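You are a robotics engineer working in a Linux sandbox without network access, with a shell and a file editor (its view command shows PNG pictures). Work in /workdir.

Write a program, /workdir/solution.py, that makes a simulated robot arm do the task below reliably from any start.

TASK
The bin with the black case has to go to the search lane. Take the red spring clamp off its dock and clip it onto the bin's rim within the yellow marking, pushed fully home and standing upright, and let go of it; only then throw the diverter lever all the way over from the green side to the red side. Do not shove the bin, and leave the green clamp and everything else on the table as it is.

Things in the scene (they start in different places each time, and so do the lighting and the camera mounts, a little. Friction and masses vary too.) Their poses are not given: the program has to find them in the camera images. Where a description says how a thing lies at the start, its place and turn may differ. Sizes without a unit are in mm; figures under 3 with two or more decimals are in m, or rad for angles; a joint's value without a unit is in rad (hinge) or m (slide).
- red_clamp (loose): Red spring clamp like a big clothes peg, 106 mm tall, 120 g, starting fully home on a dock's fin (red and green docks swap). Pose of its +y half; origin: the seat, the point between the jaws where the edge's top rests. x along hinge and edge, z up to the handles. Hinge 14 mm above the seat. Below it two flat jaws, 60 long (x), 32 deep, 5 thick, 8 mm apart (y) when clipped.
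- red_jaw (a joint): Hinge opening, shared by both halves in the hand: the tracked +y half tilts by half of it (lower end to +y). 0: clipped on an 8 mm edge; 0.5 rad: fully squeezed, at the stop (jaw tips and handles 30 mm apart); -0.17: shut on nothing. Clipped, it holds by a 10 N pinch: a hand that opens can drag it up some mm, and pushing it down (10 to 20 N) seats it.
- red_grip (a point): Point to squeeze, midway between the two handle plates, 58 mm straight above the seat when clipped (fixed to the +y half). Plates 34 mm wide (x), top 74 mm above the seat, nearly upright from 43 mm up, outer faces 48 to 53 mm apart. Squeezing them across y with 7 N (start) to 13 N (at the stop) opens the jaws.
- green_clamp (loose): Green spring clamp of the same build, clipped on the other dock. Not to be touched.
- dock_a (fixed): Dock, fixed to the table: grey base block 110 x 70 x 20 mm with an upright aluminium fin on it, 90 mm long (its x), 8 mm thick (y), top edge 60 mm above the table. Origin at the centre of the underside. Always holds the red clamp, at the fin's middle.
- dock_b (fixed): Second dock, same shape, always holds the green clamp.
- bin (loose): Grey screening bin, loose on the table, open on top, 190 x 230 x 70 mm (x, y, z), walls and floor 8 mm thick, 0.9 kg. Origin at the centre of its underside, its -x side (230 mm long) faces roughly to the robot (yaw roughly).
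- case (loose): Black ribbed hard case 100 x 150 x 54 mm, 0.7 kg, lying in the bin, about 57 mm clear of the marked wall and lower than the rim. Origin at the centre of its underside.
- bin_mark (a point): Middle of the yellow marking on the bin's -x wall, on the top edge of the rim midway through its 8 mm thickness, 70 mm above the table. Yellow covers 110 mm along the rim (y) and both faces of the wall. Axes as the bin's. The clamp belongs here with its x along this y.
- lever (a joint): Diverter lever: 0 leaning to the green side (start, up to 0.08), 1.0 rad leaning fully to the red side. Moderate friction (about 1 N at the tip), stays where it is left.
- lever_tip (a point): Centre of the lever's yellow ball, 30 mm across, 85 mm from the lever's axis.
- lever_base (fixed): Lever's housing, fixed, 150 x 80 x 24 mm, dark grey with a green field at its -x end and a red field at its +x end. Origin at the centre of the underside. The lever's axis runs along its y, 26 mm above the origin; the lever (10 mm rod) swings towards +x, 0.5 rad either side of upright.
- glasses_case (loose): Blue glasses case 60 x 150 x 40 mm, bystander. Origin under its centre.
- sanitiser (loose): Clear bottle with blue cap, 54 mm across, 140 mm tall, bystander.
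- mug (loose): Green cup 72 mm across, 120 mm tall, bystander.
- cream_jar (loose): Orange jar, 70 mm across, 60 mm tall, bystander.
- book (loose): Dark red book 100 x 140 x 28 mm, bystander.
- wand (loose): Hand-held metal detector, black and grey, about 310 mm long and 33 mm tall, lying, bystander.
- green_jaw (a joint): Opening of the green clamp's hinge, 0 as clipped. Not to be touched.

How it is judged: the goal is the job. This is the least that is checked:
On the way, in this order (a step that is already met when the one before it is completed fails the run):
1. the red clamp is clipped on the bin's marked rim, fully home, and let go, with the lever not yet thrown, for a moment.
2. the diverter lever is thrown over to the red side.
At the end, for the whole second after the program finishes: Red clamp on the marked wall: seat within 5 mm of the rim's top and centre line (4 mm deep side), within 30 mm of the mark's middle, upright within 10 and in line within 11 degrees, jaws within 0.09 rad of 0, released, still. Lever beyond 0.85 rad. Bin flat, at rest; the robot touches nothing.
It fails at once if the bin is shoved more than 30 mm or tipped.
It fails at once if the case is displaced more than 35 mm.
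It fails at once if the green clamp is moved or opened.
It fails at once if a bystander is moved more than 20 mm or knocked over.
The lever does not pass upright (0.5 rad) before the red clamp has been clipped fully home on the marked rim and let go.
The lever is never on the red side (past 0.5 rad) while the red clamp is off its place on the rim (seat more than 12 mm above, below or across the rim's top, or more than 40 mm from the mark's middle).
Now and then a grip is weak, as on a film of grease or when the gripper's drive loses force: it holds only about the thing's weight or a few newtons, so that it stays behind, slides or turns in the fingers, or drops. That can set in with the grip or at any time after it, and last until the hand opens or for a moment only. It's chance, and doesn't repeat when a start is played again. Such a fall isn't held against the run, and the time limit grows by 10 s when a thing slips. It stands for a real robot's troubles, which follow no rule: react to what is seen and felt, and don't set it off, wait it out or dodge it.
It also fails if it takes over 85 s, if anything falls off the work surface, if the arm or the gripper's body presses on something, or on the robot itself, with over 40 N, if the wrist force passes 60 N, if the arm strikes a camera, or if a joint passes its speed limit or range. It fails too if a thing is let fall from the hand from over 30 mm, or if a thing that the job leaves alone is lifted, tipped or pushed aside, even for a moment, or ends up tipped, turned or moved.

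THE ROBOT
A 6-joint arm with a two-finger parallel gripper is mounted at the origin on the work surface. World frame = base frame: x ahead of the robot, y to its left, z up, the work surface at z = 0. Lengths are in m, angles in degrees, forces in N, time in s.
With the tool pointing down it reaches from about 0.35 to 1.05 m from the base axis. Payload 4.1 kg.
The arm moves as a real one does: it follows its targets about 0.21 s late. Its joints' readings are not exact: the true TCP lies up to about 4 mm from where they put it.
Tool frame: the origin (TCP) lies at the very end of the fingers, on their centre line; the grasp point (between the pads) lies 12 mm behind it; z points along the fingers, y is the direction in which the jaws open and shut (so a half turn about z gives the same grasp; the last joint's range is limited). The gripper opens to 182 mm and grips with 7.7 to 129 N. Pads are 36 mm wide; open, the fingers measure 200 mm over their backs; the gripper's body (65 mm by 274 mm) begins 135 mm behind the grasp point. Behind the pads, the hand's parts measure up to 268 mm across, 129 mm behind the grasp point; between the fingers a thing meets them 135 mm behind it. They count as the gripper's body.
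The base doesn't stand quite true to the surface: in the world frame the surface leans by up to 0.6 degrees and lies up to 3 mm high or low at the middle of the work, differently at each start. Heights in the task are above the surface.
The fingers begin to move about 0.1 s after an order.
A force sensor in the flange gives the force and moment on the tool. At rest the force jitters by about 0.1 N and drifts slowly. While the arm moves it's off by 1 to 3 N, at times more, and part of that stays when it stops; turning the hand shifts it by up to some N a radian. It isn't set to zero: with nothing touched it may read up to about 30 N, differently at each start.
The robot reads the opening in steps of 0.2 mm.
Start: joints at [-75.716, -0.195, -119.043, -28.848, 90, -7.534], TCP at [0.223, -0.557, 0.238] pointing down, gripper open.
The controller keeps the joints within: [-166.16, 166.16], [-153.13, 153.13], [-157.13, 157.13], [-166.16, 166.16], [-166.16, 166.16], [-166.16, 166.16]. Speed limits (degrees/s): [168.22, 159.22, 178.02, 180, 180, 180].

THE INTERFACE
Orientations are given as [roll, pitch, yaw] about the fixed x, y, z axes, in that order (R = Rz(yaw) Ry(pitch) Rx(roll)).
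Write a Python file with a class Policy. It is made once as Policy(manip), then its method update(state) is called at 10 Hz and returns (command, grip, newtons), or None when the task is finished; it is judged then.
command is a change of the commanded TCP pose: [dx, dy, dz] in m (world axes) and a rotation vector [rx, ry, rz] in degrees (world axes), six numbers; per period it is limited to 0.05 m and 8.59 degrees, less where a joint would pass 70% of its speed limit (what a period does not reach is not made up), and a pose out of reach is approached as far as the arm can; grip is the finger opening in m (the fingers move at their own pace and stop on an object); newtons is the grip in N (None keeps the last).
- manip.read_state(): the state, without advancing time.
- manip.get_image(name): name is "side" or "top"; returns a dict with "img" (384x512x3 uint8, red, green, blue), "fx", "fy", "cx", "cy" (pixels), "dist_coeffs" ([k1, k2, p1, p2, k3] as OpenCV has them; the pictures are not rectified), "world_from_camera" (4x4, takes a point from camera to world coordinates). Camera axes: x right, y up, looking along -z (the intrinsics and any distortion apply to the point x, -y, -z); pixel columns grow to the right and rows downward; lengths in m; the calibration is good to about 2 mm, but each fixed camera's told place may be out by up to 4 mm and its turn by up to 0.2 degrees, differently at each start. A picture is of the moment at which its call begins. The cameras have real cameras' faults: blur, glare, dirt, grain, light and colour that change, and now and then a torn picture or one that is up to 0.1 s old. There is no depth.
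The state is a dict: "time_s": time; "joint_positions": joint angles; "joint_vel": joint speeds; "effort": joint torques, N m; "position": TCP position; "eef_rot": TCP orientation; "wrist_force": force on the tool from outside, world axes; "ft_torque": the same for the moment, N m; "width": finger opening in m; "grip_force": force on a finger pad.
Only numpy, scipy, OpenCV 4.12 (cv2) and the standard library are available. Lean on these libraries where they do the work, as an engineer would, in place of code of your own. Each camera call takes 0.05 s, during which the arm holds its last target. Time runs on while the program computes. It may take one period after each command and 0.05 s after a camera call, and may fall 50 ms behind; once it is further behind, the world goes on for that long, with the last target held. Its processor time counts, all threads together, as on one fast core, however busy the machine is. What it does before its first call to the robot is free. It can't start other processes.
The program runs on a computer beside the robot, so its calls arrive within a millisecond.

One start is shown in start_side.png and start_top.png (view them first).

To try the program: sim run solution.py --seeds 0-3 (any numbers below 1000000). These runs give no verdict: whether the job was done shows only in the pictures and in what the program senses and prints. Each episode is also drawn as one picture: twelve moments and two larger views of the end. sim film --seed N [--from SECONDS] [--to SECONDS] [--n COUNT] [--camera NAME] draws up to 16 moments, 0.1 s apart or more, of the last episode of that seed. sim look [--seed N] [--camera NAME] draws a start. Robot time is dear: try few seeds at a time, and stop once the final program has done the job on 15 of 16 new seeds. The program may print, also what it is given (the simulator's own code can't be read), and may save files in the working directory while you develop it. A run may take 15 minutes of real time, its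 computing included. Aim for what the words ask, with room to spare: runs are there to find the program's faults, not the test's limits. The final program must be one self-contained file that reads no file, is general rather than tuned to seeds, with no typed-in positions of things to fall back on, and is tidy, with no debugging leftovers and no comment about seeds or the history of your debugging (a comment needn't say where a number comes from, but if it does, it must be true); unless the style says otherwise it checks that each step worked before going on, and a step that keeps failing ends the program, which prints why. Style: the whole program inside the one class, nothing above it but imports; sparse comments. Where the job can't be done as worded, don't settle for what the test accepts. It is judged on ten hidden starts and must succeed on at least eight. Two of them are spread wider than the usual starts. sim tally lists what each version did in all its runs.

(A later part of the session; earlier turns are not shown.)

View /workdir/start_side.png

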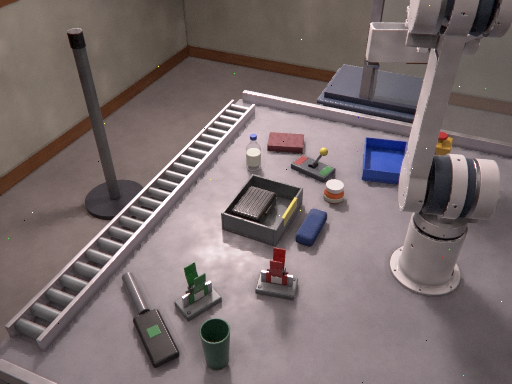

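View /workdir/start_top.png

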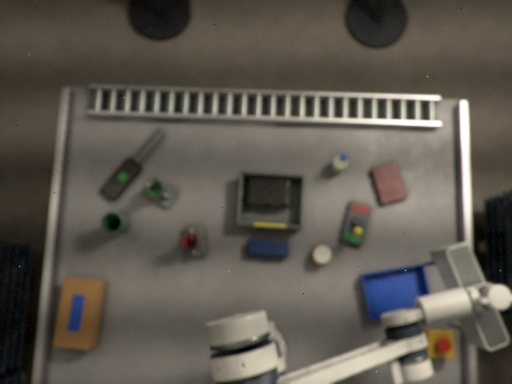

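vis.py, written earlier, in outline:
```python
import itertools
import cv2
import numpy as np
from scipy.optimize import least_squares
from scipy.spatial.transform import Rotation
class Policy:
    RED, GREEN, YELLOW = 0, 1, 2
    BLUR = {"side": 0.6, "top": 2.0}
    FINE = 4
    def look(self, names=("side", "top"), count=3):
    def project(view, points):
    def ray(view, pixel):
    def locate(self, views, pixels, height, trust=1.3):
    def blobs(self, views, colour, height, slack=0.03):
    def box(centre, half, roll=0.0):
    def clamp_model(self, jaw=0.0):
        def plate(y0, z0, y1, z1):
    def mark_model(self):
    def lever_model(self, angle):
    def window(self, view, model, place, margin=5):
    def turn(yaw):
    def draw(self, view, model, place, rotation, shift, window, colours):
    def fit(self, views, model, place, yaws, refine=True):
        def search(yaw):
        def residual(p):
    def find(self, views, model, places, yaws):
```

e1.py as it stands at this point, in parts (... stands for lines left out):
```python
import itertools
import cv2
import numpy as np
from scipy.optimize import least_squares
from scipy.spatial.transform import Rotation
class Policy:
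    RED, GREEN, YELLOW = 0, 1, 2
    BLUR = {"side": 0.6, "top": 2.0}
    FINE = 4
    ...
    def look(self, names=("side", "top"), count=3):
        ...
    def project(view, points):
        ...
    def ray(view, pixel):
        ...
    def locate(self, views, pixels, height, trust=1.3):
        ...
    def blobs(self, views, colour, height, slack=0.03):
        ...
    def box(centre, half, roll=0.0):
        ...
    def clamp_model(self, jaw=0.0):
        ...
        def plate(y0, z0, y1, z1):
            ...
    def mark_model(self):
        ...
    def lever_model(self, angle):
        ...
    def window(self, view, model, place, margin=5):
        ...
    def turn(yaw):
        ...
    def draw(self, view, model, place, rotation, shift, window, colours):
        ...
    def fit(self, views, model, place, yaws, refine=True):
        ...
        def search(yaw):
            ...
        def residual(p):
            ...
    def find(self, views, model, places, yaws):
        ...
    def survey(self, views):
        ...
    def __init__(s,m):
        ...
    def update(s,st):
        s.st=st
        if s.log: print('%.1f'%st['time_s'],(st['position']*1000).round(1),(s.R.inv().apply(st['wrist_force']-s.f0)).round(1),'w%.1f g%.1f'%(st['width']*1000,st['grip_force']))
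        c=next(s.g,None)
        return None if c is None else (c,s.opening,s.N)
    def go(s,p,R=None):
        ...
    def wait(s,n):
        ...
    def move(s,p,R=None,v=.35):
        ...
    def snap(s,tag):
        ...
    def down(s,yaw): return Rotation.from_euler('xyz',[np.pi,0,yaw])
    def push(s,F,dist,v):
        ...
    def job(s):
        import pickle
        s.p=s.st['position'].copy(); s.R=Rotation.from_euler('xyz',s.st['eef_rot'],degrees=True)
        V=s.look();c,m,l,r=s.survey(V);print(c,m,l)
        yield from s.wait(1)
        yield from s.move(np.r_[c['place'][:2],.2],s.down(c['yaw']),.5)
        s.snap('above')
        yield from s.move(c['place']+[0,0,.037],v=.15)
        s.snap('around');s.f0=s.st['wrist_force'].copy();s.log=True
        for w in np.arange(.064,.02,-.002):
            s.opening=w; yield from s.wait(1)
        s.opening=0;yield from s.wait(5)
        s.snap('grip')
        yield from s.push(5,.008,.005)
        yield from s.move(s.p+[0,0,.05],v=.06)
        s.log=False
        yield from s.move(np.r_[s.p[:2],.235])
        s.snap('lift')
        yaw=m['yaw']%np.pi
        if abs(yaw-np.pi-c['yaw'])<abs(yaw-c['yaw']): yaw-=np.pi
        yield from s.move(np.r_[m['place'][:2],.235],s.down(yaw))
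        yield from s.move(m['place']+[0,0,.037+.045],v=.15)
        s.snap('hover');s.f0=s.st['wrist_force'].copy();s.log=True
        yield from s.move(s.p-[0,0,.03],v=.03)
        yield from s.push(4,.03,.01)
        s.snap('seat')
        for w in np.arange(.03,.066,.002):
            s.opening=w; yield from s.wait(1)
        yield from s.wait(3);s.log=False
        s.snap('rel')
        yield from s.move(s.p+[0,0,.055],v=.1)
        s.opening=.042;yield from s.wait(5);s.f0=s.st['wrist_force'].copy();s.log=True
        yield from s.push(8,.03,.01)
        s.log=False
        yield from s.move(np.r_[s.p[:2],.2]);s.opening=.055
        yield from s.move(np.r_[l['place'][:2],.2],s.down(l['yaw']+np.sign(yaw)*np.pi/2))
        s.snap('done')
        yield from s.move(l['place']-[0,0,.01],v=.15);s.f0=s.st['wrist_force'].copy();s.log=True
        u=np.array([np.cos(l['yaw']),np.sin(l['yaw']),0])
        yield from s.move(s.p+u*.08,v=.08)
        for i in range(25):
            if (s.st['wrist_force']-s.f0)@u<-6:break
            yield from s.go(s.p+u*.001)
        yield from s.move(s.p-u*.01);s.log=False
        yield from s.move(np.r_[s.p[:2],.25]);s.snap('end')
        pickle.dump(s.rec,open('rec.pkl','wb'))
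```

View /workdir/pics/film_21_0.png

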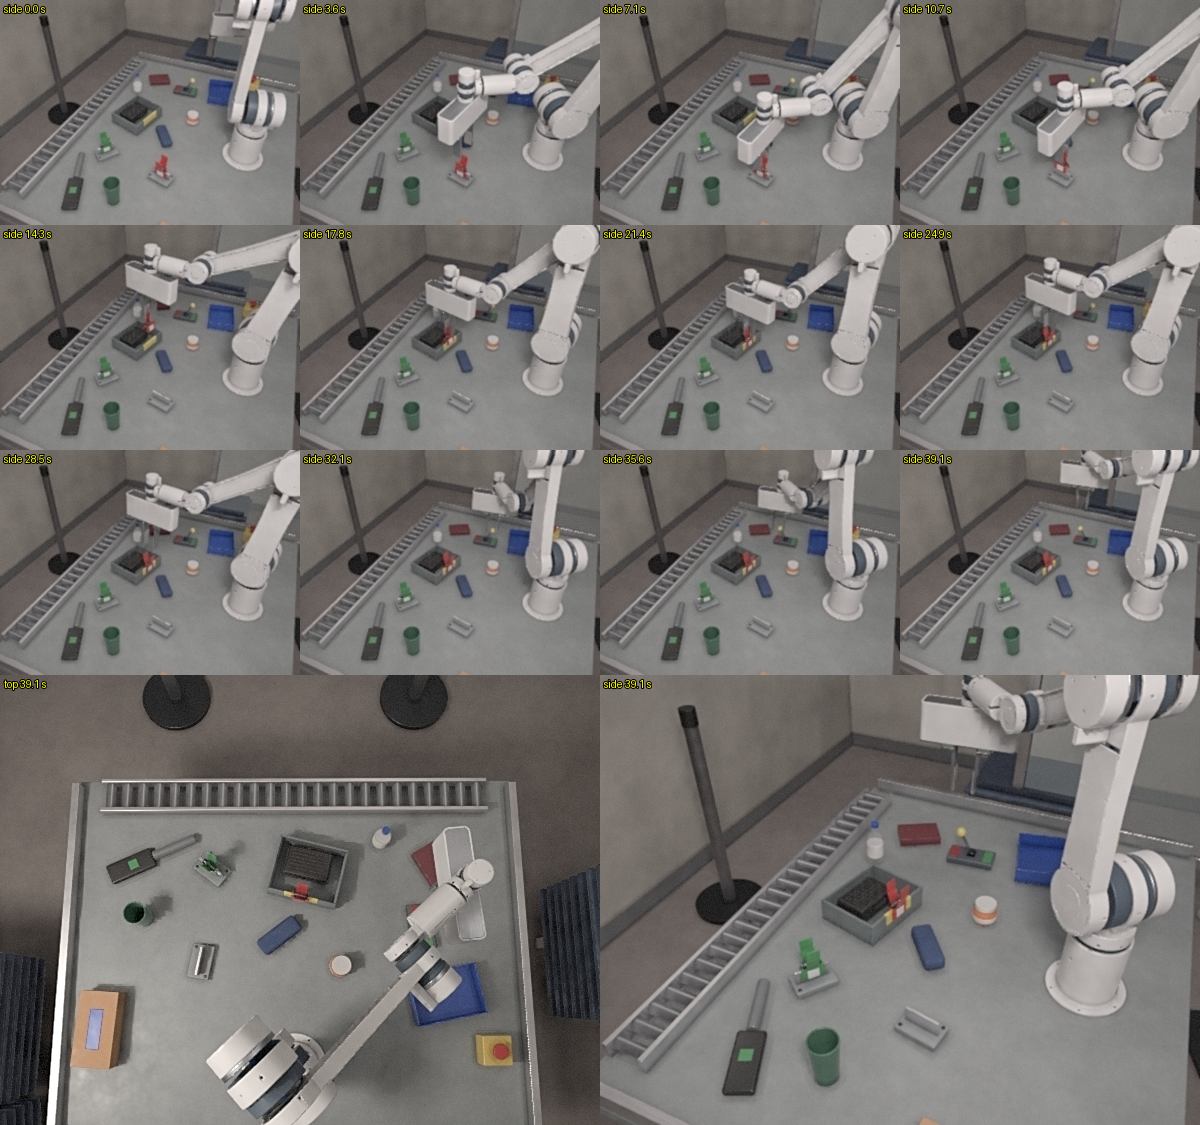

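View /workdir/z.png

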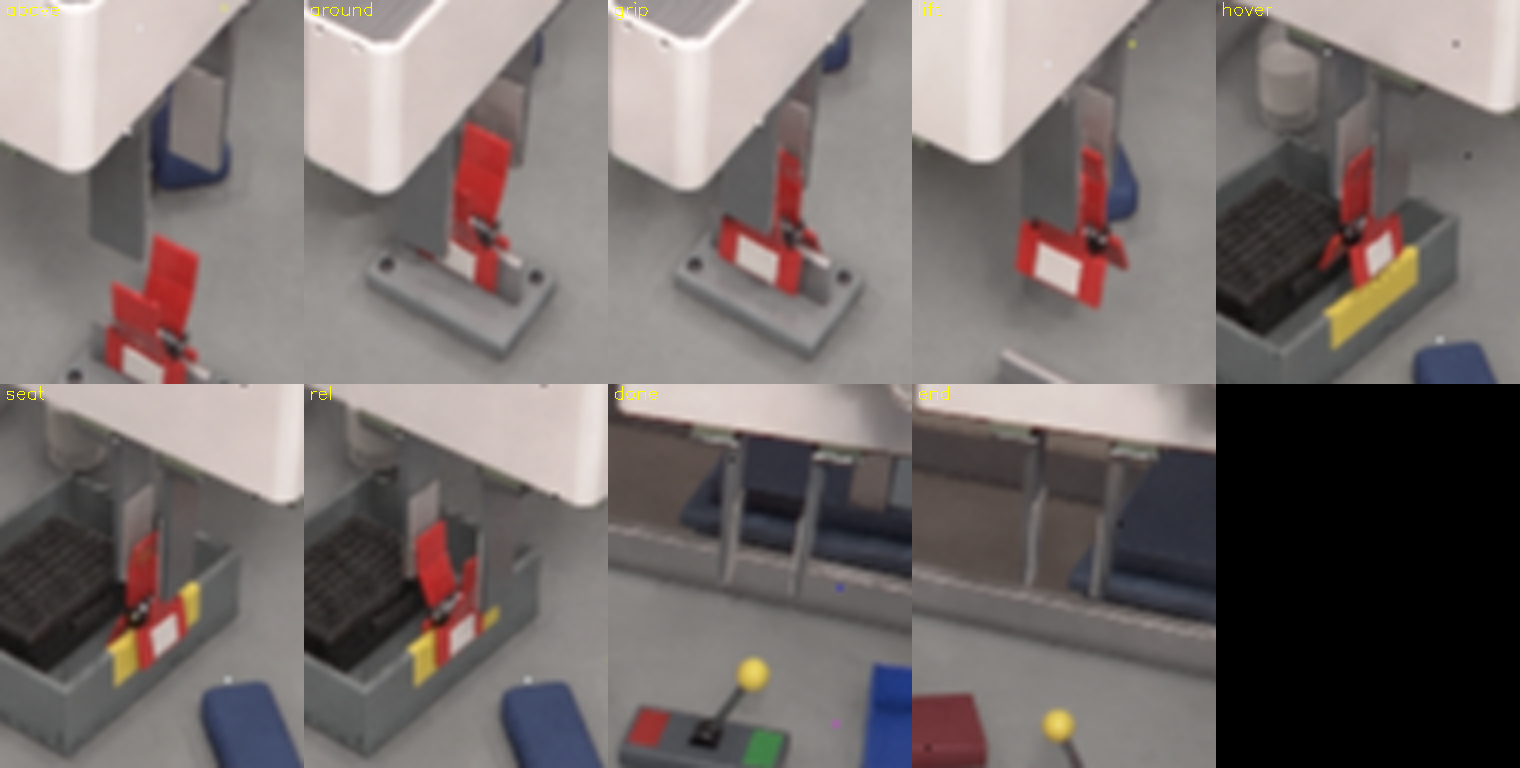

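```bash
cd /workdir; python3 - <<'E'
s=open('e1.txt').read()
s=s[:s.index("        V=s.look()")].replace("(st['position']*1000).round(1)","(s.p*1000).round(1),((st['position']-s.p)*1000).round(1)")+'''
        yield from s.move(np.r_[.45,.1,.3],s.down(0),.5)
        yield from s.move(np.r_[.45,.1,.25],s.down(0),.15)
        s.log=True;s.f0=s.st['wrist_force'].copy()
        for d,n in (((0,0,.0002),12),((0,0,0),4),((0,0,.001),8),((0,0,0),6),((0,0,-.001),10),((0,0,0),4),((.0005,0,0),8),((-.0005,0,0),8),((0,.0005,0),8),((0,-.0005,0),8),((0,0,0),4),((0,0,.003),8)):
            print('--',d)
            for i in range(n): yield from s.go(s.p+d)
'''
open('e2.py','w').write(open('vis.py').read()+s)
E
sim run e2.py --seeds 0
```

```bash
cd /workdir; cat > ih.py <<'E'
import pickle,cv2,numpy as np,sys,time
from vis import *
R=pickle.load(open(sys.argv[1],'rb'));ims=[]
for tag,st,sh in R:
    if tag not in('grip','lift','hover','seat'):continue
    class M:
        i=0
        def get_image(s,c): s.i+=1;return sh[c][s.i%3]
    P=Policy();P.manip=M();V=P.look();v=V['side']
    Rh=Rotation.from_euler('xyz',st['eef_rot'],degrees=True)*Rotation.from_rotvec([np.pi,0,0]);tcp=st['position']
    base=P.clamp_model(.5);knee=np.array([0,0,.048])
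    side=np.sign(Rh.inv().apply(v['eye']-tcp)[1])
    def model(q):
        r=Rotation.from_rotvec([q[2],q[3],0])
        return [(r.apply(c-knee)+[q[0],0,.011+q[1]],k) for c,k in base]+[(P.box([0,side*(st['width']/2+.0045),.06],[.018,.0045,.06]),None)]
    win=P.window(v,P.clamp_model(.5),tcp-[0,0,.037],8);lo,hi=win
    seen=v['maps'][lo[1]:hi[1],lo[0]:hi[0],:1]
    sc=np.array([.001,.001,.03,.03,.4,.4])
    def res(q):
        q=q*sc;d=P.draw(v,model(q),tcp,Rh,q[4:],win,[0]);g=(d*seen).sum()/(d*d).sum()
        return (g*d-seen).ravel().astype(float)
    r=least_squares(res,np.zeros(6),jac=lambda q:np.column_stack([(res(q+e)-res(q-e))/2 for e in np.eye(6)]),max_nfev=15)
    q=r.x*sc;print(tag,q.round(4),r.cost)
    d=P.draw(v,model(q),tcp,Rh,q[4:],win,[0])
    ims.append(cv2.resize((np.dstack([d,d,seen])*255).astype(np.uint8),(380,480),interpolation=0))
cv2.imwrite('z.png',np.hstack(ims))
E
python3 ih.py rec0.pkl
```

View /workdir/z.png

```text
seed 0: ran (13.7 s)
  peaks (forces smoothed over 0.04 s; joint_speed as a share of its limit): {'wrist_N': 2.2, 'joint_speed': 0.4}
  printed:
    moved 2.6 [-0.8 -1.2  0.3] [   2.6  -24.1 -128.4  -14.3   90.     2.6]
    moved 3.6 [ 0.7 -0.4  1.9] [   2.6  -21.4 -133.7  -22.5   90.     2.6]
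    -- (0, 0, 0.0002)
    3.7 [450.  100.  250.2] [ 0.5 -0.4  1.3] [ 0.2  0.1 -0. ] w80.0 g0.0
    3.8 [450.  100.  250.4] [ 0.4 -0.4  1. ] [0.3 0.1 0.1] w80.0 g0.0
    3.9 [450.  100.  250.6] [ 0.4 -0.4  0.8] [0.4 0.3 0.1] w80.0 g0.0
    4.0 [450.  100.  250.8] [ 0.4 -0.4  0.6] [0.2 0.  0.1] w80.0 g0.0
    4.1 [450. 100. 251.] [ 0.4 -0.4  0.4] [ 0.2  0.3 -0. ] w80.0 g0.0
    4.2 [450.  100.  251.2] [ 0.4 -0.4  0.2] [ 0.3  0.1 -0.1] w80.0 g0.0
    4.3 [450.  100.  251.4] [ 0.4 -0.4 -0. ] [ 0.3  0.1 -0.1] w80.0 g0.0
    4.4 [450.  100.  251.6] [ 0.4 -0.4 -0.2] [ 0.2  0.1 -0.2] w80.0 g0.0
    4.5 [450.  100.  251.8] [ 0.4 -0.4 -0.4] [ 0.5  0.2 -0.2] w80.0 g0.0
    4.6 [450. 100. 252.] [ 0.  -0.4 -0.9] [ 0.5 -0.   0.1] w80.0 g0.0
    4.7 [450.  100.  252.2] [-0.7 -0.5 -1.6] [ 0.3  0.  -0.2] w80.0 g0.0
    4.8 [450.  100.  252.4] [-1.1 -0.5 -2.1] [0.5 0.1 0.1] w80.0 g0.0
    -- (0, 0, 0)
    4.9 [450.  100.  252.4] [-1.4 -0.5 -2.3] [ 0.6  0.1 -0. ] w80.0 g0.0
    5.0 [450.  100.  252.4] [-1.6 -0.5 -2.4] [ 0.4  0.1 -0. ] w80.0 g0.0
    5.1 [450.  100.  252.4] [-1.6 -0.5 -2.3] [0.  0.2 0.4] w80.0 g0.0
    5.2 [450.  100.  252.4] [-0.6 -0.5 -1.1] [0.2 0.5 0.1] w80.0 g0.0
    -- (0, 0, 0.001)
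    5.3 [450.  100.  253.4] [-0.1 -0.4 -1.5] [0.6 0.1 0.3] w80.0 g0.0
    5.4 [450.  100.  254.4] [-0.2 -0.5 -1.9] [ 0.2 -0.   0.8] w80.0 g0.0
    5.5 [450.  100.  255.4] [-0.1 -0.4 -1.7] [0.2 0.4 0.6] w80.0 g0.0
    5.6 [450.  100.  256.4] [ 0.1 -0.4 -1.4] [0.2 0.2 0.4] w80.0 g0.0
    5.7 [450.  100.  257.4] [ 0.1 -0.4 -1.3] [0.3 0.3 0.5] w80.0 g0.0
    5.8 [450.  100.  258.4] [ 0.1 -0.4 -1.3] [0.5 0.  0.6] w80.0 g0.0
    5.9 [450.  100.  259.4] [ 0.1 -0.4 -1.3] [0.5 0.4 0.3] w80.0 g0.0
    6.0 [450.  100.  260.4] [ 0.1 -0.4 -1.3] [ 0.8 -0.1  0.3] w80.0 g0.0
    -- (0, 0, 0)
    6.1 [450.  100.  260.4] [ 0.1 -0.4 -0.3] [ 0.5 -0.4  0.6] w80.0 g0.0
    6.2 [450.  100.  260.4] [ 0.2 -0.4  0.4] [0.6 0.1 0.4] w80.0 g0.0
    6.3 [450.  100.  260.4] [ 0.2 -0.4  0.7] [0.5 0.2 0.6] w80.0 g0.0
    6.4 [450.  100.  260.4] [ 0.1 -0.4  0.7] [0.6 0.2 0.7] w80.0 g0.0
    6.5 [450.  100.  260.4] [ 0.1 -0.4  0.6] [ 0.7 -0.1  0.6] w80.0 g0.0
    6.6 [450.  100.  260.4] [ 0.1 -0.4  0.7] [0.6 0.2 0.5] w80.0 g0.0
    -- (0, 0, -0.001)
    6.7 [450.  100.  259.4] [ 0.1 -0.4  1.7] [ 0.6 -0.   0.6] w80.0 g0.0
    6.8 [450.  100.  258.4] [ 0.1 -0.4  2.7] [ 0.6 -0.1  0.4] w80.0 g0.0
    6.9 [450.  100.  257.4] [ 0.1 -0.4  3.7] [0.4 0.2 0.4] w80.0 g0.0
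    7.0 [450.  100.  256.4] [ 0.1 -0.4  4.7] [ 0.5 -0.3  0.5] w80.0 g0.0
    7.1 [450.  100.  255.4] [ 1.2 -0.4  6.5] [ 0.3 -0.3  0.1] w80.0 g0.0
    7.2 [450.  100.  254.4] [ 2.6 -0.1  8.3] [ 0.7 -0.3 -0.4] w80.0 g0.0
    7.3 [450.  100.  253.4] [1.8 0.3 6.9] [0.5 0.5 0.2] w80.0 g0.0
    7.4 [450.  100.  252.4] [0.7 0.3 4.7] [ 0.5  0.2 -0.3] w80.0 g0.0
    7.5 [450.  100.  251.4] [0.3 0.2 3.6] [ 0.8  0.2 -0.3] w80.0 g0.0
    7.6 [450.  100.  250.4] [0.2 0.2 3.2] [ 0.8 -0.  -0.1] w80.0 g0.0
    -- (0, 0, 0)
    7.7 [450.  100.  250.4] [0.1 0.2 2. ] [ 0.6 -0.1 -0. ] w80.0 g0.0
    7.8 [450.  100.  250.4] [-0.1  0.2  1.2] [ 0.8 -0.3 -0. ] w80.0 g0.0
    7.9 [450.  100.  250.4] [-0.1  0.2  0.9] [ 0.7 -0.1 -0.2] w80.0 g0.0
    8.0 [450.  100.  250.4] [0.  0.2 0.8] [ 0.7 -0.  -0.3] w80.0 g0.0
    -- (0.0005, 0, 0)
    8.1 [450.5 100.  250.4] [-0.5  0.2  0.8] [ 0.9 -0.2 -0.4] w80.0 g0.0
    8.2 [451.  100.  250.4] [-0.9  0.2  0.7] [ 0.7  0.1 -0.3] w80.0 g0.0
    8.3 [451.5 100.  250.4] [-1.3  0.2  0.3] [ 0.6  0.2 -0.4] w80.0 g0.0
    8.4 [452.  100.  250.4] [-1.8  0.2 -0.2] [ 0.3  0.3 -0.5] w80.0 g0.0
    8.5 [452.5 100.  250.4] [-2.2  0.2 -0.7] [ 0.7 -0.5 -0.3] w80.0 g0.0
    8.6 [453.  100.  250.4] [-2.5 -0.2 -1.2] [ 0.5  0.3 -0.2] w80.0 g0.0
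    8.7 [453.5 100.  250.4] [-3.  -0.2 -1.7] [ 0.4  0.2 -0.3] w80.0 g0.0
    8.8 [454.  100.  250.4] [-3.4 -0.2 -2.2] [ 0.6  0.1 -0.2] w80.0 g0.0
    -- (-0.0005, 0, 0)
    8.9 [453.5 100.  250.4] [-2.7 -0.2 -2.6] [0.1 0.2 0.4] w80.0 g0.0
    9.0 [453.  100.  250.4] [-1.1 -0.1 -1.4] [ 0.1  0.5 -0.4] w80.0 g0.0
    9.1 [452.5 100.  250.4] [ 0.1 -0.1 -0.5] [0.  0.3 0. ] w80.0 g0.0
    9.2 [452.  100.  250.4] [ 0.7 -0.1 -0.4] [0.  0.4 0.2] w80.0 g0.0
    9.3 [451.5 100.  250.4] [ 1.2 -0.1 -0.4] [0.1 0.4 0.1] w80.0 g0.0
    9.4 [451.  100.  250.4] [ 1.7 -0.1 -0.3] [0.1 0.4 0.3] w80.0 g0.0
    9.5 [450.5 100.  250.4] [ 2.3 -0.1  0.7] [0.2 0.3 0.6] w80.0 g0.0
    9.6 [450.  100.  250.4] [ 3.  -0.1  2.1] [ 0.5  0.5 -0. ] w80.0 g0.0
    -- (0, 0.0005, 0)
    9.7 [450.  100.5 250.4] [ 3.2 -0.6  3.3] [0.3 0.6 0.3] w80.0 g0.0
    9.8 [450.  101.  250.4] [ 3.2 -1.1  3.9] [0.4 0.4 0.4] w80.0 g0.0
    9.9 [450.  101.5 250.4] [ 3.3 -1.6  4. ] [0.4 0.3 0.4] w80.0 g0.0
    10.0 [450.  102.  250.4] [ 3.1 -2.1  3.9] [0.4 0.3 0.2] w80.0 g0.0
    10.1 [450.  102.5 250.4] [ 2.4 -2.6  3.3] [ 0.8  0.  -0.2] w80.0 g0.0
    10.2 [450.  103.  250.4] [ 1.4 -3.2  2.1] [0.4 0.2 0.5] w80.0 g0.0
    10.3 [450.  103.5 250.4] [ 1.  -3.7  1.6] [0.7 0.5 0. ] w80.0 g0.0
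    10.4 [450.  104.  250.4] [ 1.  -4.2  1.6] [ 0.7  0.2 -0. ] w80.0 g0.0
    -- (0, -0.0005, 0)
    10.5 [450.  103.5 250.4] [ 1.  -3.7  1.6] [ 0.7  0.1 -0.1] w80.0 g0.0
    10.6 [450.  103.  250.4] [ 1.  -3.1  1.6] [ 1.   0.3 -0.2] w80.0 g0.0
    10.7 [450.  102.5 250.4] [ 0.8 -1.7  1.6] [ 1.   0.2 -0.2] w80.0 g0.0
    10.8 [450.  102.  250.4] [ 0.7 -0.7  1.6] [ 0.4  0.2 -0.1] w80.0 g0.0
    10.9 [450.  101.5 250.4] [ 0.6 -0.1  1.6] [ 0.6  0.1 -0.4] w80.0 g0.0
    11.0 [450.  101.  250.4] [0.6 0.4 1.6] [ 0.7  0.2 -0.1] w80.0 g0.0
    11.1 [450.  100.5 250.4] [0.1 1.2 1.1] [0.4 0.6 0.1] w80.0 g0.0
    11.2 [450.  100.  250.4] [-0.6  1.8  0.3] [0.3 0.2 0.4] w80.0 g0.0
    -- (0, 0, 0)
    11.3 [450.  100.  250.4] [-0.7  1.8  0.2] [0.3 0.4 0.1] w80.0 g0.0
    11.4 [450.  100.  250.4] [-0.6  1.8  0.2] [ 0.2  0.4 -0.1] w80.0 g0.0
    11.5 [450.  100.  250.4] [-0.7  1.8  0.2] [0.2 0.3 0.3] w80.0 g0.0
    11.6 [450.  100.  250.4] [-0.7  1.8  0.2] [0.2 0.3 0.2] w80.0 g0.0
    -- (0, 0, 0.003)
    11.7 [450.  100.  253.4] [-0.7  1.8 -2.8] [0.3 0.4 0.4] w80.0 g0.0
    11.8 [450.  100.  256.4] [-1.5  1.2 -6.5] [ 0.9 -0.  -0.3] w80.0 g0.0
    11.9 [450.  100.  259.4] [ -3.4   0.2 -10.6] [1.3 0.4 0.2] w80.0 g0.0
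    12.0 [450.  100.  262.4] [ -4.2  -0.3 -11.7] [0.4 0.5 1.2] w80.0 g0.0
    12.1 [450.  100.  265.4] [-2.2 -0.4 -9. ] [0.4 0.3 0.4] w80.0 g0.0
    12.2 [450.  100.  268.4] [-0.8 -0.4 -6.8] [ 0.6  0.2 -0.2] w80.0 g0.0
    12.3 [450.  100.  271.4] [-0.4 -0.4 -6.1] [ 0.2 -0.2  0.6] w80.0 g0.0
    12.4 [450.  100.  274.4] [-0.2 -0.4 -5.9] [-0.1  0.   0.8] w80.0 g0.0
seed 0 drawn, picture: /workdir/pics/film_22_0.png
1 run
```

```text
grip [-0.0033 -0.0021 -0.1208  0.0165 -0.0931  0.5134] 8.785653016802145
lift [-0.0024 -0.0029 -0.1004  0.0094 -0.1256  0.595 ] 6.39828942115532
hover [ 0.0015 -0.0019 -0.1097  0.0109  0.3176  0.6472] 5.497727954951887
seat [ 0.002  -0.0041 -0.1153  0.0413  0.2794  0.2297] 9.495814198115168
```

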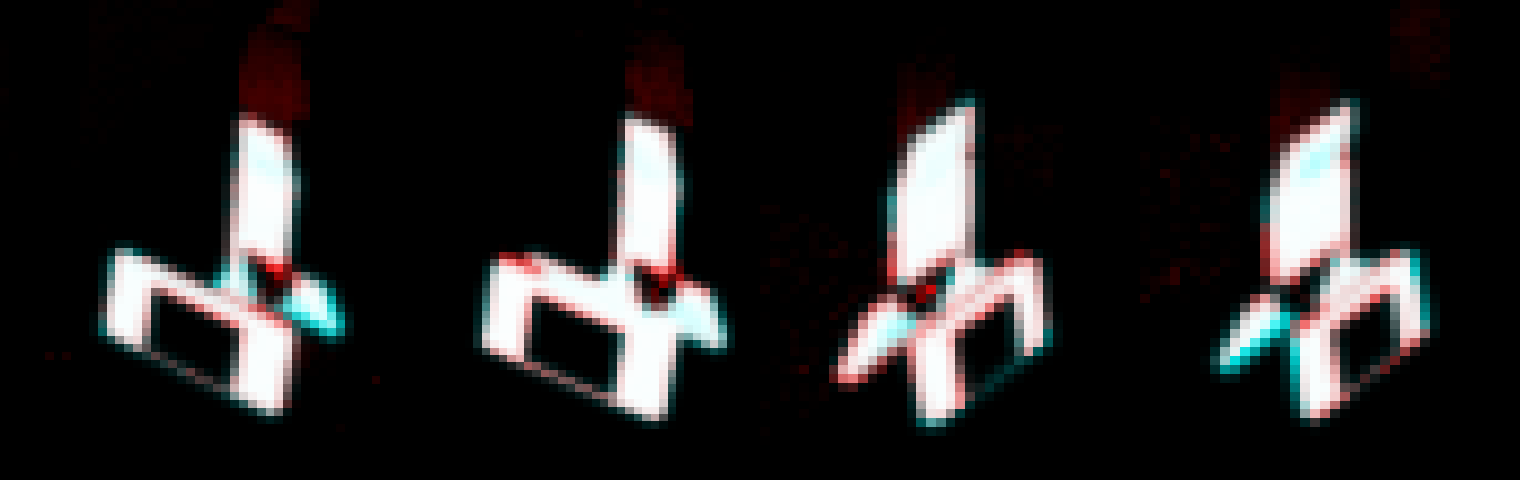

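```bash
cd /workdir; cat > solution.py <<'E'
import itertools

import cv2
import numpy as np
from scipy.optimize import least_squares
from scipy.spatial.transform import Rotation


class Policy:
    """Clips the red clamp onto the bin's marked rim, then throws the lever.

    The job is a generator that yields one command per period. Hand orientations are kept in a
    frame with x and y along the pads and the jaws' travel, and z up when the fingers point down.
    """

    RED, GREEN, YELLOW = 0, 1, 2
    BLUR = {"side": 0.6, "top": 2.0}
    FINE = 4
    UP = np.array([0.0, 0.0, 1.0])
    DOCK_TOP, RIM_TOP, CLAMP_TOP, KNEE = 0.060, 0.070, 0.074, 0.048
    LEVER_AXIS, LEVER_ARM = 0.026, 0.085
    TIP_OVER_SEAT = 0.028
    TRAVEL_Z = 0.225
    HOLD_N = 40

    class Failed(Exception):
        pass

    class Retry(Exception):
        pass

    def __init__(self, manip):
        cv2.setNumThreads(1)
        self.manip = manip
        self.opening, self.newtons = 0.085, 20
        self.bias = {"side": np.zeros(2), "top": np.zeros(2)}
        self.holding = False
        self.steps = self.job()

    def update(self, state):
        self.state = state
        try:
            return next(self.steps), self.opening, self.newtons
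        except self.Failed as reason:
            print(f"giving up: {reason}")
        except StopIteration:
            print("done: the clamp is on the marked rim and the lever is thrown")
        return None

    # ---- the job ----

    def job(self):
        self.target, self.hand = self.tcp(), self.hand_now()
        clamp = self.survey()
        yield from self.pick(clamp)
        yield from self.clip_on()
        yield from self.press_home()
        yield from self.travel(self.lever["place"], self.lever["yaw"] + np.pi / 2)
        self.check_clipped()
        yield from self.throw_lever()

    def pick(self, clamp):
        self.opening, self.newtons = 0.085, 20
        yield from self.travel(clamp["place"], clamp["yaw"])
        grasp = clamp["place"] + self.TIP_OVER_SEAT * self.UP
        yield from self.move(grasp - 0.010 * self.UP, speed=0.2)
        offset = yield from self.feel_middle()
        yield from self.move(grasp + offset, speed=0.03, settle=3)
        self.tare()
        self.opening = 0.054
        yield from self.wait(2)
        # Squeezing lifts the handles' knees, so the hand rises with them.
        for _ in range(11):
            self.opening -= 0.0025
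            yield from self.step(self.target + np.clip(0.0008 + 0.00008 * self.force()[2], 0.0003, 0.003) * self.UP)
        self.opening = 0.0
        yield from self.wait(2)
        self.newtons = self.HOLD_N
        yield from self.wait(2)
        self.holding = True
        yield from self.move(self.target + 0.04 * self.UP, speed=0.1, settle=0)

    def feel_middle(self):
        """Close until one finger meets a handle; returns the shift that centres the hand."""
        self.tare()
        across = self.hand.apply([0, 1, 0])
        offset = np.zeros(3)
        for self.opening in np.arange(0.078, 0.048, -0.002):
            yield from self.wait(1)
            push = self.force() @ across
            if abs(push) > 1.5:
                offset = np.sign(push) * max(self.state["width"] - 0.052, 0) / 2 * across
                break
        print('felt', self.state['width'], offset)
        self.opening = self.state["width"] + 0.008
        yield from self.wait(2)
        return offset

    def clip_on(self):
        mark = self.mark
        yield from self.travel(mark["place"], mark["yaw"])
        level = self.hand
        yield from self.move(mark["place"] + (self.TIP_OVER_SEAT + 0.075) * self.UP, speed=0.25, settle=3)
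        rim, seat, pose = self.look_in_hand()
        hand = level * pose.inv()
        yield from self.move(rim + 0.044 * self.UP - hand.apply(seat), hand, speed=0.08, settle=3)
        rim, seat, pose = self.look_in_hand()
        goal = rim - self.hand.apply(seat)
        goal[:2] += (self.target - self.tcp())[:2]
        print('second', goal - self.target)
        self.tare()
        across = level.apply([0, 1, 0])
        while self.force()[2] < 4 and self.target[2] > goal[2] - 0.012:
            push = self.force() @ across
            if abs(push) > 2:
                goal += 0.0005 * np.sign(push) * across
            drop = 0.0015 if self.target[2] > goal[2] + 0.006 else 0.0007
            yield from self.step(self.target + np.append(np.clip((goal - self.target)[:2], -0.001, 0.001), -drop))
        print('seat', self.tcp()[2] - goal[2])
        self.holding = False
        self.seat = self.tcp() + self.hand.apply(seat)
        # Opening lowers the knees, so the hand sinks with them.
        self.newtons = 20
        for self.opening in np.arange(0.033, 0.052, 0.002):
            yield from self.step(self.target - np.clip(0.0001 * (6 - self.force()[2]), 0, 0.0008) * self.UP)
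        self.opening = 0.085
        yield from self.wait(4)
        yield from self.move(self.seat + (self.CLAMP_TOP + 0.03) * self.UP, level, speed=0.15, settle=0)

    def press_home(self):
        """Push on the tops of both handles with the fingertips."""
        top = self.seat + self.CLAMP_TOP * self.UP
        self.opening = 0.041
        yield from self.wait(3)
        yield from self.move(top + 0.010 * self.UP, speed=0.05, settle=3)
        self.tare()
        while self.force()[2] < 12 and self.target[2] > top[2] - 0.008:
            yield from self.step(self.target - (0.0008 if self.force()[2] < 3 else 0.0004) * self.UP)
        yield from self.wait(2)
        print('press', self.tcp()[2] - top[2], self.force())

    def check_clipped(self):
        views = self.look()
        found = self.find(views, self.clamp_model(), [self.mark["place"]], [self.mark["yaw"]], trust=0.01)
        print('check', found["score"], self.turn(-self.mark["yaw"]).apply(found["place"] - self.mark["place"]), found["yaw"] - self.mark["yaw"])

    def throw_lever(self):
        ball, yaw = self.lever["place"], self.lever["yaw"]
        along = self.turn(yaw).apply([1, 0, 0])
        self.opening = 0.06
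        yield from self.move(ball - 0.009 * self.UP, speed=0.2)
        self.tare()
        for _ in range(70):
            gone = (self.target - ball) @ along
            if gone > 0.108 or (gone > 0.05 and self.force() @ along < -5):
                break
            yield from self.step(self.target + (0.006 if gone < 0.078 else 0.001) * along)
        print('lever', gone, self.force())
        yield from self.move(self.tcp() - 0.014 * along, speed=0.06, settle=3)
        yield from self.move(np.append(self.target[:2], self.TRAVEL_Z))

    # ---- motion ----

    def tcp(self):
        return np.array(self.state["position"], float)

    def hand_now(self):
        return Rotation.from_euler("xyz", self.state["eef_rot"], degrees=True) * Rotation.from_rotvec([np.pi, 0, 0])

    def tare(self):
        self.zero = np.array(self.state["wrist_force"], float)

    def force(self):
        return self.state["wrist_force"] - self.zero

    @staticmethod
    def turn(yaw):
        return Rotation.from_rotvec([0, 0, yaw])

    def step(self, target, hand=None):
        hand = self.hand if hand is None else hand
        command = np.append(target - self.target, (hand * self.hand.inv()).as_rotvec(degrees=True))
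        self.target, self.hand = target, hand
        yield command

    def wait(self, periods):
        for _ in range(periods):
            yield from self.step(self.target)

    def move(self, goal, hand=None, speed=0.4, settle=4):
        start, first = self.target, self.hand
        swing = np.zeros(3) if hand is None else (hand * first.inv()).as_rotvec()
        count = int(np.ceil(15 * max(np.linalg.norm(goal - start) / speed, np.linalg.norm(swing) / 1.3, 0.25)))
        for u in np.arange(1, count + 1) / count:
            u = u * u * (3 - 2 * u)
            yield from self.step(start + u * (goal - start), Rotation.from_rotvec(u * swing) * first)
        yield from self.wait(settle)

    def travel(self, place, yaw):
        """Rise, then cross to above a place, with the fingers down and the pads along yaw."""
        if self.target[2] < self.TRAVEL_Z - 0.005:
            yield from self.move(np.append(self.target[:2], self.TRAVEL_Z), settle=0)
        now = self.hand.as_euler("xyz")[2]
        bearing = np.arctan2(place[1], place[0])
        yaws = [y for y in yaw + np.pi * np.arange(-3, 4) if abs(y - bearing + 0.17) < 2.4]
        yield from self.move(np.append(place[:2], self.TRAVEL_Z), self.turn(min(yaws, key=lambda y: abs(y - now))),
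                             speed=0.45, settle=1)

    # ---- finding things ----

    def survey(self):
        views = self.look()
        half_turn, full_turn = np.radians(np.arange(-90, 90, 15)), np.radians(np.arange(-180, 180, 20))
        ball_z = self.LEVER_AXIS + self.LEVER_ARM * np.cos(0.46)
        clamp = self.find(views, self.clamp_model(), self.blobs(views, self.RED, self.DOCK_TOP, 0.03), half_turn)
        self.mark = self.find(views, self.mark_model(), self.blobs(views, self.YELLOW, self.RIM_TOP, -0.012), half_turn)
        self.lever = self.find(views, self.lever_model(0.04), self.blobs(views, self.YELLOW, ball_z), full_turn)
        things = (clamp, self.mark, self.lever)
        for name, view in views.items():
            self.bias[name] = np.mean([t["pixels"][name] - self.project(view, t["place"])[0] for t in things], axis=0)
        return clamp

    def look_in_hand(self):
        """Returns the mark's place as the arm reckons it, and the clamp's seat and turn in the hand."""
        views = self.look(["side"])
        view, tcp, hand = views["side"], self.tcp(), self.hand_now()
        near = np.sign(hand.inv().apply(view["eye"] - tcp)[1])
        finger = self.box([0, near * (self.state["width"] / 2 + 0.0045), 0.06], [0.018, 0.0045, 0.06])
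        parts, knee = self.clamp_model(0.5), self.KNEE * self.UP

        def held(q):
            pose = Rotation.from_rotvec([q[2], q[3], 0])
            return np.array([q[0], 0, q[1] - self.TIP_OVER_SEAT]) + knee - pose.apply(knee), pose

        def model(q):
            seat, pose = held(q)
            return self.moved(self.moved(parts, pose, seat) + [(finger, None)], hand)

        guesses = [[0, z, roll, 0] for z in (0, -0.012) for roll in (-0.1, 0.1)]
        fit = self.fit(views, model, tcp, guesses, [0.001, 0.001, 0.03, 0.03], margin=8)
        shift = fit["pixels"]["side"] - self.project(view, tcp)[0]
        rim = self.locate(views, {"side": self.mark["pixels"]["side"] - shift}, self.mark["place"][2], trust=100)
        print('inhand', fit['score'], fit['shape'], shift, rim - self.mark['place'])
        return (rim, *held(fit["shape"]))

    def find(self, views, parts, places, yaws, trust=1.3):
        """The best match of a model that stands near one of the places, or None."""
        def model(q):
            return self.moved(parts, self.turn(q[0]))

        if not places:
            return None
        rough = max((self.fit(views, model, p, [[y] for y in yaws]) for p in places), key=lambda f: f["score"])
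        place = self.locate(views, rough["pixels"], places[0][2], 100)
        found = self.fit(views, model, place, [rough["shape"] + d for d in (-0.2, -0.1, 0, 0.1, 0.2)], [0.04])
        return dict(found, place=self.locate(views, found["pixels"], place[2], trust), yaw=found["shape"][0])

    def blobs(self, views, colour, height, above=0.0):
        """Places in reach, at a height, with the colour showing that much above them in both views."""
        centres = []
        for name, view in views.items():
            mask = cv2.GaussianBlur(view["maps"][..., colour], (0, 0), 1.0) > {"side": 0.25, "top": 0.15}[name]
            _, _, stats, middles = cv2.connectedComponentsWithStats(mask.astype(np.uint8))
            points = [self.locate(views, {name: m}, height + above, 100)
                      for m, s in zip(middles[1:], stats[1:]) if 12 <= s[cv2.CC_STAT_AREA] <= 1500]
            centres.append([p for p in points if p[0] > 0.15 and 0.25 < np.hypot(p[0], p[1]) < 1.1])
        return [np.append((a + b)[:2] / 2, height) for a, b in itertools.product(*centres)
                if np.linalg.norm(a - b) < 0.05]

    # ---- cameras ----

    def look(self, names=("side", "top")):
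        """Per camera: its calibration and maps of how red, green and yellow each pixel is."""
        views = {}
        for name in names:
            shots = [self.manip.get_image(name) for _ in range(3)]
            rgb = np.median([s["img"] for s in shots], axis=0).astype(np.float32)
            grey = np.median(rgb[120:300:3, 130:380:3].reshape(-1, 3), axis=0) + 1
            r, g, b = cv2.split(rgb * (grey.mean() / grey))
            light = (r + g + b) / 3 + 0.25 * grey.mean()
            maps = np.dstack([r - g - np.maximum(g - b, 0.5 * (b - g)), g - np.maximum(r, b),
                              g - b - 0.6 * np.abs(r - g)]) / light[..., None]
            shot, (du, dv) = shots[0], self.bias[name]
            pose = np.asarray(shot["world_from_camera"])
            views[name] = dict(
                name=name, maps=np.tanh(np.maximum(maps - 0.03, 0) / 0.4), eye=pose[:3, 3],
                axes=pose[:3, :3] * [1, -1, -1], dist=np.asarray(shot["dist_coeffs"], float),
                K=np.array([[shot["fx"], 0, shot["cx"] + du], [0, shot["fy"], shot["cy"] + dv], [0, 0, 1]]))
        return views

    @staticmethod
    def project(view, points):
        local = (np.reshape(points, (-1, 3)) - view["eye"]) @ view["axes"]
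        return cv2.projectPoints(local, np.zeros(3), np.zeros(3), view["K"], view["dist"])[0][:, 0]

    @staticmethod
    def locate(views, pixels, height, trust):
        """The point nearest to the pixels' rays and, with the weight trust, to the expected height."""
        rows, sides = [[[0, 0, trust]]], [[trust * height]]
        for name, pixel in pixels.items():
            view = views[name]
            flat = cv2.undistortPoints(np.reshape(pixel, (1, 1, 2)).astype(float), view["K"], view["dist"])
            ray = view["axes"] @ np.append(flat.ravel(), 1)
            across = np.eye(3) - np.outer(ray, ray) / (ray @ ray)
            rows.append(across)
            sides.append(across @ view["eye"])
        return np.linalg.lstsq(np.vstack(rows), np.concatenate(sides), rcond=None)[0]

    # ---- models: lists of (corners of a convex part, its colour or None) ----

    @staticmethod
    def box(centre, half, roll=0.0):
        corners = np.array(list(itertools.product((-1, 1), repeat=3))) * half
        return Rotation.from_rotvec([roll, 0, 0]).apply(corners) + centre

    @staticmethod
    def moved(parts, rotation, offset=0.0):
        matrix = rotation.as_matrix().T
        return [(corners @ matrix + offset, colour) for corners, colour in parts]

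    def clamp_model(self, jaw=0.0):
        def plate(y0, z0, y1, z1):
            return self.box([0, (y0 + y1) / 2, (z0 + z1) / 2], [0.017, 0.0015, np.hypot(y1 - y0, z1 - z0) / 2],
                            -np.arctan2(y1 - y0, z1 - z0))

        hinge, tilt = 0.014 * self.UP, Rotation.from_rotvec([jaw / 2, 0, 0])
        half = self.moved([(self.box([0, 0.0065, -0.015], [0.030, 0.0025, 0.017]), self.RED),
                           (self.box([0, 0.0093, -0.016], [0.015, 0.0003, 0.014]), None),
                           (plate(0.008, 0.011, 0.0225, 0.043), self.RED),
                           (plate(0.0225, 0.043, 0.025, 0.074), self.RED)], tilt, hinge - tilt.apply(hinge))
        return half + self.moved(half, self.turn(np.pi)) + [(self.box(hinge, [0.023, 0.005, 0.005]), None)]

    def mark_model(self):
        return [(self.box([0, 0, -0.017], [0.055, 0.0045, 0.0175]), self.YELLOW)]

    def lever_model(self, angle):
        """The origin is the ball's centre."""
        axis = -self.LEVER_ARM * np.array([np.sin(angle - 0.5), 0, np.cos(angle - 0.5)])
        grid = np.array([p for p in itertools.product((-1, -0.4, 0.4, 1), repeat=3) if 1 in np.abs(p)])
        field = [0.014, 0.029, 0.0003]
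        return [(0.0155 * grid / np.linalg.norm(grid, axis=1, keepdims=True), self.YELLOW),
                (self.box(axis + [-0.054, 0, -0.002], field), self.GREEN),
                (self.box(axis + [0.054, 0, -0.002], field), self.RED)]

    # ---- model fitting ----

    def draw(self, view, parts, place, shift, window, colours):
        low, (width, height) = window[0], window[1] - window[0]
        points = np.vstack([corners for corners, _ in parts]) + place
        pixels = (self.project(view, points) + shift - low + 0.5) * self.FINE - 0.5
        outlines = np.split(np.round(pixels * 16).astype(np.int32), np.cumsum([len(c) for c, _ in parts])[:-1])
        depth = [np.linalg.norm(corners.mean(0) + place - view["eye"]) for corners, _ in parts]
        canvas = np.zeros((height * self.FINE, width * self.FINE, len(colours)), np.uint8)
        for i in np.argsort(depth)[::-1]:
            cv2.fillConvexPoly(canvas, cv2.convexHull(outlines[i]), [255 * (parts[i][1] == c) for c in colours], shift=4)
        small = cv2.resize(canvas, (width, height), interpolation=cv2.INTER_AREA).astype(np.float32) / 255
        return cv2.GaussianBlur(small, (0, 0), self.BLUR[view["name"]]).reshape(height, width, -1)

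    def fit(self, views, model, place, guesses, steps=None, margin=6):
        """Match model(shape), set at a place and free to shift in each picture, to the colour maps.

        The best of the guessed shapes is taken, and refined if steps for its parameters are given.
        """
        trials = [model(guess) for guess in guesses]
        colours = sorted({colour for _, colour in trials[0] if colour is not None})
        extent = np.vstack([c for parts in trials for c, colour in parts if colour is not None]) + place
        windows, seen = {}, {}
        for name, view in views.items():
            pixels, size = self.project(view, extent), np.array(view["maps"].shape[1::-1])
            low = np.clip(pixels.min(0) - margin, 0, size - 12).astype(int)
            high = np.clip(pixels.max(0) + margin, low + 12, size).astype(int)
            windows[name] = low, high
            seen[name] = np.ascontiguousarray(view["maps"][low[1]:high[1], low[0]:high[0], colours], np.float32)

        def likeness(name, drawn):
            power = (drawn * drawn).sum((0, 1)) * (seen[name] * seen[name]).sum((0, 1))
            return np.mean((drawn * seen[name]).sum((0, 1)) / np.sqrt(power + 1e-6))

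        def search(guess, parts):
            scores, start = [], list(guess)
            for name, view in views.items():
                drawn = self.draw(view, parts, place, 0, windows[name], colours)
                padded = cv2.copyMakeBorder(seen[name], *[margin] * 4, cv2.BORDER_CONSTANT)
                shift = np.array(cv2.minMaxLoc(cv2.matchTemplate(padded, drawn, cv2.TM_CCORR))[3]) - margin
                scores.append(likeness(name, np.roll(drawn, shift, (1, 0))))
                start.extend(shift)
            return np.mean(scores), np.array(start, float)

        def pictures(p):
            parts = model(p[:count])
            return {name: self.draw(views[name], parts, place, shift, windows[name], colours)
                    for name, shift in zip(views, p[count:].reshape(-1, 2))}

        def residual(x):
            errors = []
            for name, drawn in pictures(best + x * scale).items():
                gain = (drawn * seen[name]).sum((0, 1)) / ((drawn * drawn).sum((0, 1)) + 1e-6)
                errors.append((gain * drawn - seen[name]).ravel())
            return np.concatenate(errors).astype(float)

        def jacobian(x):
            return np.column_stack([(residual(x + e) - residual(x - e)) / 2 for e in np.eye(len(x))])

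        count = len(guesses[0])
        score, best = max(map(search, guesses, trials), key=lambda found: found[0])
        if steps is not None:
            scale = np.append(steps, [0.4] * 2 * len(views))
            best = best + scale * least_squares(residual, np.zeros(len(best)), jacobian, max_nfev=10, ftol=2e-3).x
            score = np.mean([likeness(name, drawn) for name, drawn in pictures(best).items()])
        pixels = {name: self.project(views[name], place)[0] + shift
                  for name, shift in zip(views, best[count:].reshape(-1, 2))}
        return dict(score=score, shape=best[:count], pixels=pixels)
E
cat > dbg.txt <<'E'

np.set_printoptions(precision=4,suppress=True,linewidth=200)
import pickle,os,sys
Base=Policy
class Policy(Base):
    def __init__(s,m):
        s.L=[];s.shots=[]
        class M:
            def read_state(_): return m.read_state()
            def get_image(_,n):
                x=m.get_image(n);s.shots.append((s.state['time_s'],n,x));return x
        super().__init__(M());s.zero=np.zeros(3)
    def update(s,st):
        try: r=super().update(st)
        except Exception:
            import traceback;print(traceback.format_exc());r=None
        g=s.steps;names=[]
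        while g is not None and getattr(g,'gi_code',None): names.append(g.gi_code.co_name);g=g.gi_yieldfrom
        s.L.append((st,s.target.copy(),s.hand.inv().apply(s.force()),s.opening,'/'.join(n for n in names[1:] if n!='step')))
        if s.holding and not(.028<st['width']<.034 and st['grip_force']>.8*s.newtons) and getattr(s,'nw',0)<8:
            s.nw=getattr(s,'nw',0)+1;print('WEAK %.1f w%.1f g%.1f'%(st['time_s'],st['width']*1e3,st['grip_force']),s.L[-1][-1])
        if r is None:
            os.makedirs('logs',exist_ok=True);f='logs/%d_%d.pkl'%(len(os.listdir('logs')),os.getpid());pickle.dump((s.L,s.shots),open(f,'wb'));print('LOG',f)
        return r
E
cat > run.sh <<'E'
cat solution.py dbg.txt $2 > dev.py; sim run dev.py --seeds $1 | tee out.txt
mkdir -p L; awk '/^seed.*:/{s=$2; sub(":","",s)} /^ *LOG/{print "cp "$2" L/"s".pkl"}' out.txt | sh
E
cat > pl.py <<'E'
import pickle,sys,numpy as np
np.set_printoptions(precision=1,suppress=True,linewidth=200)
L,_=pickle.load(open(f'L/{sys.argv[1]}.pkl','rb'))
a,b=float(sys.argv[2]),float(sys.argv[3]);k=int(sys.argv[4]) if len(sys.argv)>4 else 1
for st,t,f,o,n in L[::k]:
    if a<=st['time_s']<=b: print('%.1f'%st['time_s'],st['position']*1e3,(st['position']-t)*1e3,f,'w%.1f g%.1f'%(st['width']*1e3,st['grip_force']),n,st['joint_positions'] if len(sys.argv)>5 else '')
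E
sh run.sh 0-3
```

```text
seed 0: ran (33.41 s, 0.21 s of it while the program computed)
  peaks (forces smoothed over 0.04 s; joint_speed as a share of its limit): {'wrist_N': 27.54, 'joint_speed': 0.6}
  printed:
    felt 0.05831 [-0.0006 -0.0031 -0.    ]
    inhand 0.97847074 [ 0.0028 -0.0059  0.0207  0.0013] [-0.6907 -0.4767] [-0.0041  0.0023  0.    ]
    inhand 0.9774294 [ 0.0021 -0.0065  0.0043  0.0118] [-0.7747 -0.7075] [-0.0048  0.0032  0.    ]
    second [-0.0011  0.0028 -0.0435]
    seat -0.0015342884746443464
    press 0.0034206207760023866 [-12.0509  -0.8404  24.1846]
    check 0.9397559 [0.0033 0.0008 0.    ] -0.004240402501963558
    lever 0.09300000000000004 [-5.048  -0.5654 -1.5035]
    done: the clamp is on the marked rim and the lever is thrown
    LOG logs/2_18056.pkl
seed 1: ran (32.64 s, 0.14 s of it while the program computed)
  peaks (forces smoothed over 0.04 s; joint_speed as a share of its limit): {'wrist_N': 23.93, 'joint_speed': 0.49}
  printed:
    felt 0.062356 [ 0.005  -0.0015  0.    ]
    inhand 0.8506201 [ 0.0013 -0.0186 -0.0269 -0.0018] [-0.2599 -1.6872] [-0.003   0.0061 -0.    ]
    inhand 0.8616155 [ 0.0016 -0.0122 -0.03    0.0237] [-0.3843 -0.113 ] [-0.0005 -0.002  -0.    ]
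    second [ 0.0033 -0.0077 -0.0504]
    seat -0.006524189280022241
    press 0.002837693157230037 [-7.872   2.0494 22.0251]
    check 0.91789556 [-0.0001  0.0002 -0.0046] 0.04946233293286584
    lever 0.10100000000000024 [-6.2231  3.0813  1.2871]
    done: the clamp is on the marked rim and the lever is thrown
    LOG logs/3_18059.pkl
seed 2: ran (30.52 s, 0.12 s of it while the program computed)
  peaks (forces smoothed over 0.04 s; joint_speed as a share of its limit): {'wrist_N': 30.94, 'joint_speed': 0.42}
  printed:
    felt 0.060214000000000004 [-0.0018 -0.0037 -0.    ]
    inhand 0.6618849 [-0.0068 -0.0026  0.0338  0.0056] [-1.5554 -0.4274] [-0.0055 -0.0021  0.    ]
    inhand 0.6935044 [-0.0059 -0.0045  0.0354 -0.0276] [-1.8198 -0.663 ] [-0.0068 -0.0013  0.    ]
    second [-0.0014  0.0035 -0.0422]
    seat -0.000591683791311623
    press -0.0016715620699180311 [-12.3723  -2.166   28.5031]
    check 0.9106871 [ 0.0002  0.0009 -0.0012] 0.006147531826953712
    lever 0.09099999999999968 [-11.2382   4.1356   7.4949]
    done: the clamp is on the marked rim and the lever is thrown
    LOG logs/1_18063.pkl
seed 3: ran (31.62 s, 0.22 s of it while the program computed)
  peaks (forces smoothed over 0.04 s; joint_speed as a share of its limit): {'wrist_N': 26.43, 'joint_speed': 0.55}
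  printed:
    felt 0.054264 [-0.0007  0.0009  0.    ]
    inhand 0.95834905 [ 0.0013 -0.0057  0.0194 -0.0187] [-0.1871 -1.4545] [-0.0045  0.0064  0.    ]
    inhand 0.95431554 [ 0.0011 -0.0045  0.0185 -0.0227] [-0.1439 -1.3353] [-0.0042  0.006   0.    ]
    second [ 0.0003  0.0002 -0.0452]
    seat -0.0006481539541668552
    press -0.0032825951460692393 [-9.6923  2.5654 23.7552]
    check 0.9560622 [0.0004 0.0025 0.0001] -0.0016217541035635774
    lever 0.09299999999999951 [-8.3587  1.1415  2.7006]
    done: the clamp is on the marked rim and the lever is thrown
    LOG logs/0_18061.pkl
seed 0 drawn, picture: /workdir/pics/film_26_0.png
seed 1 drawn, picture: /workdir/pics/film_26_1.png
seed 2 drawn, picture: /workdir/pics/film_26_2.png
seed 3 drawn, picture: /workdir/pics/film_26_3.png
4 run
```

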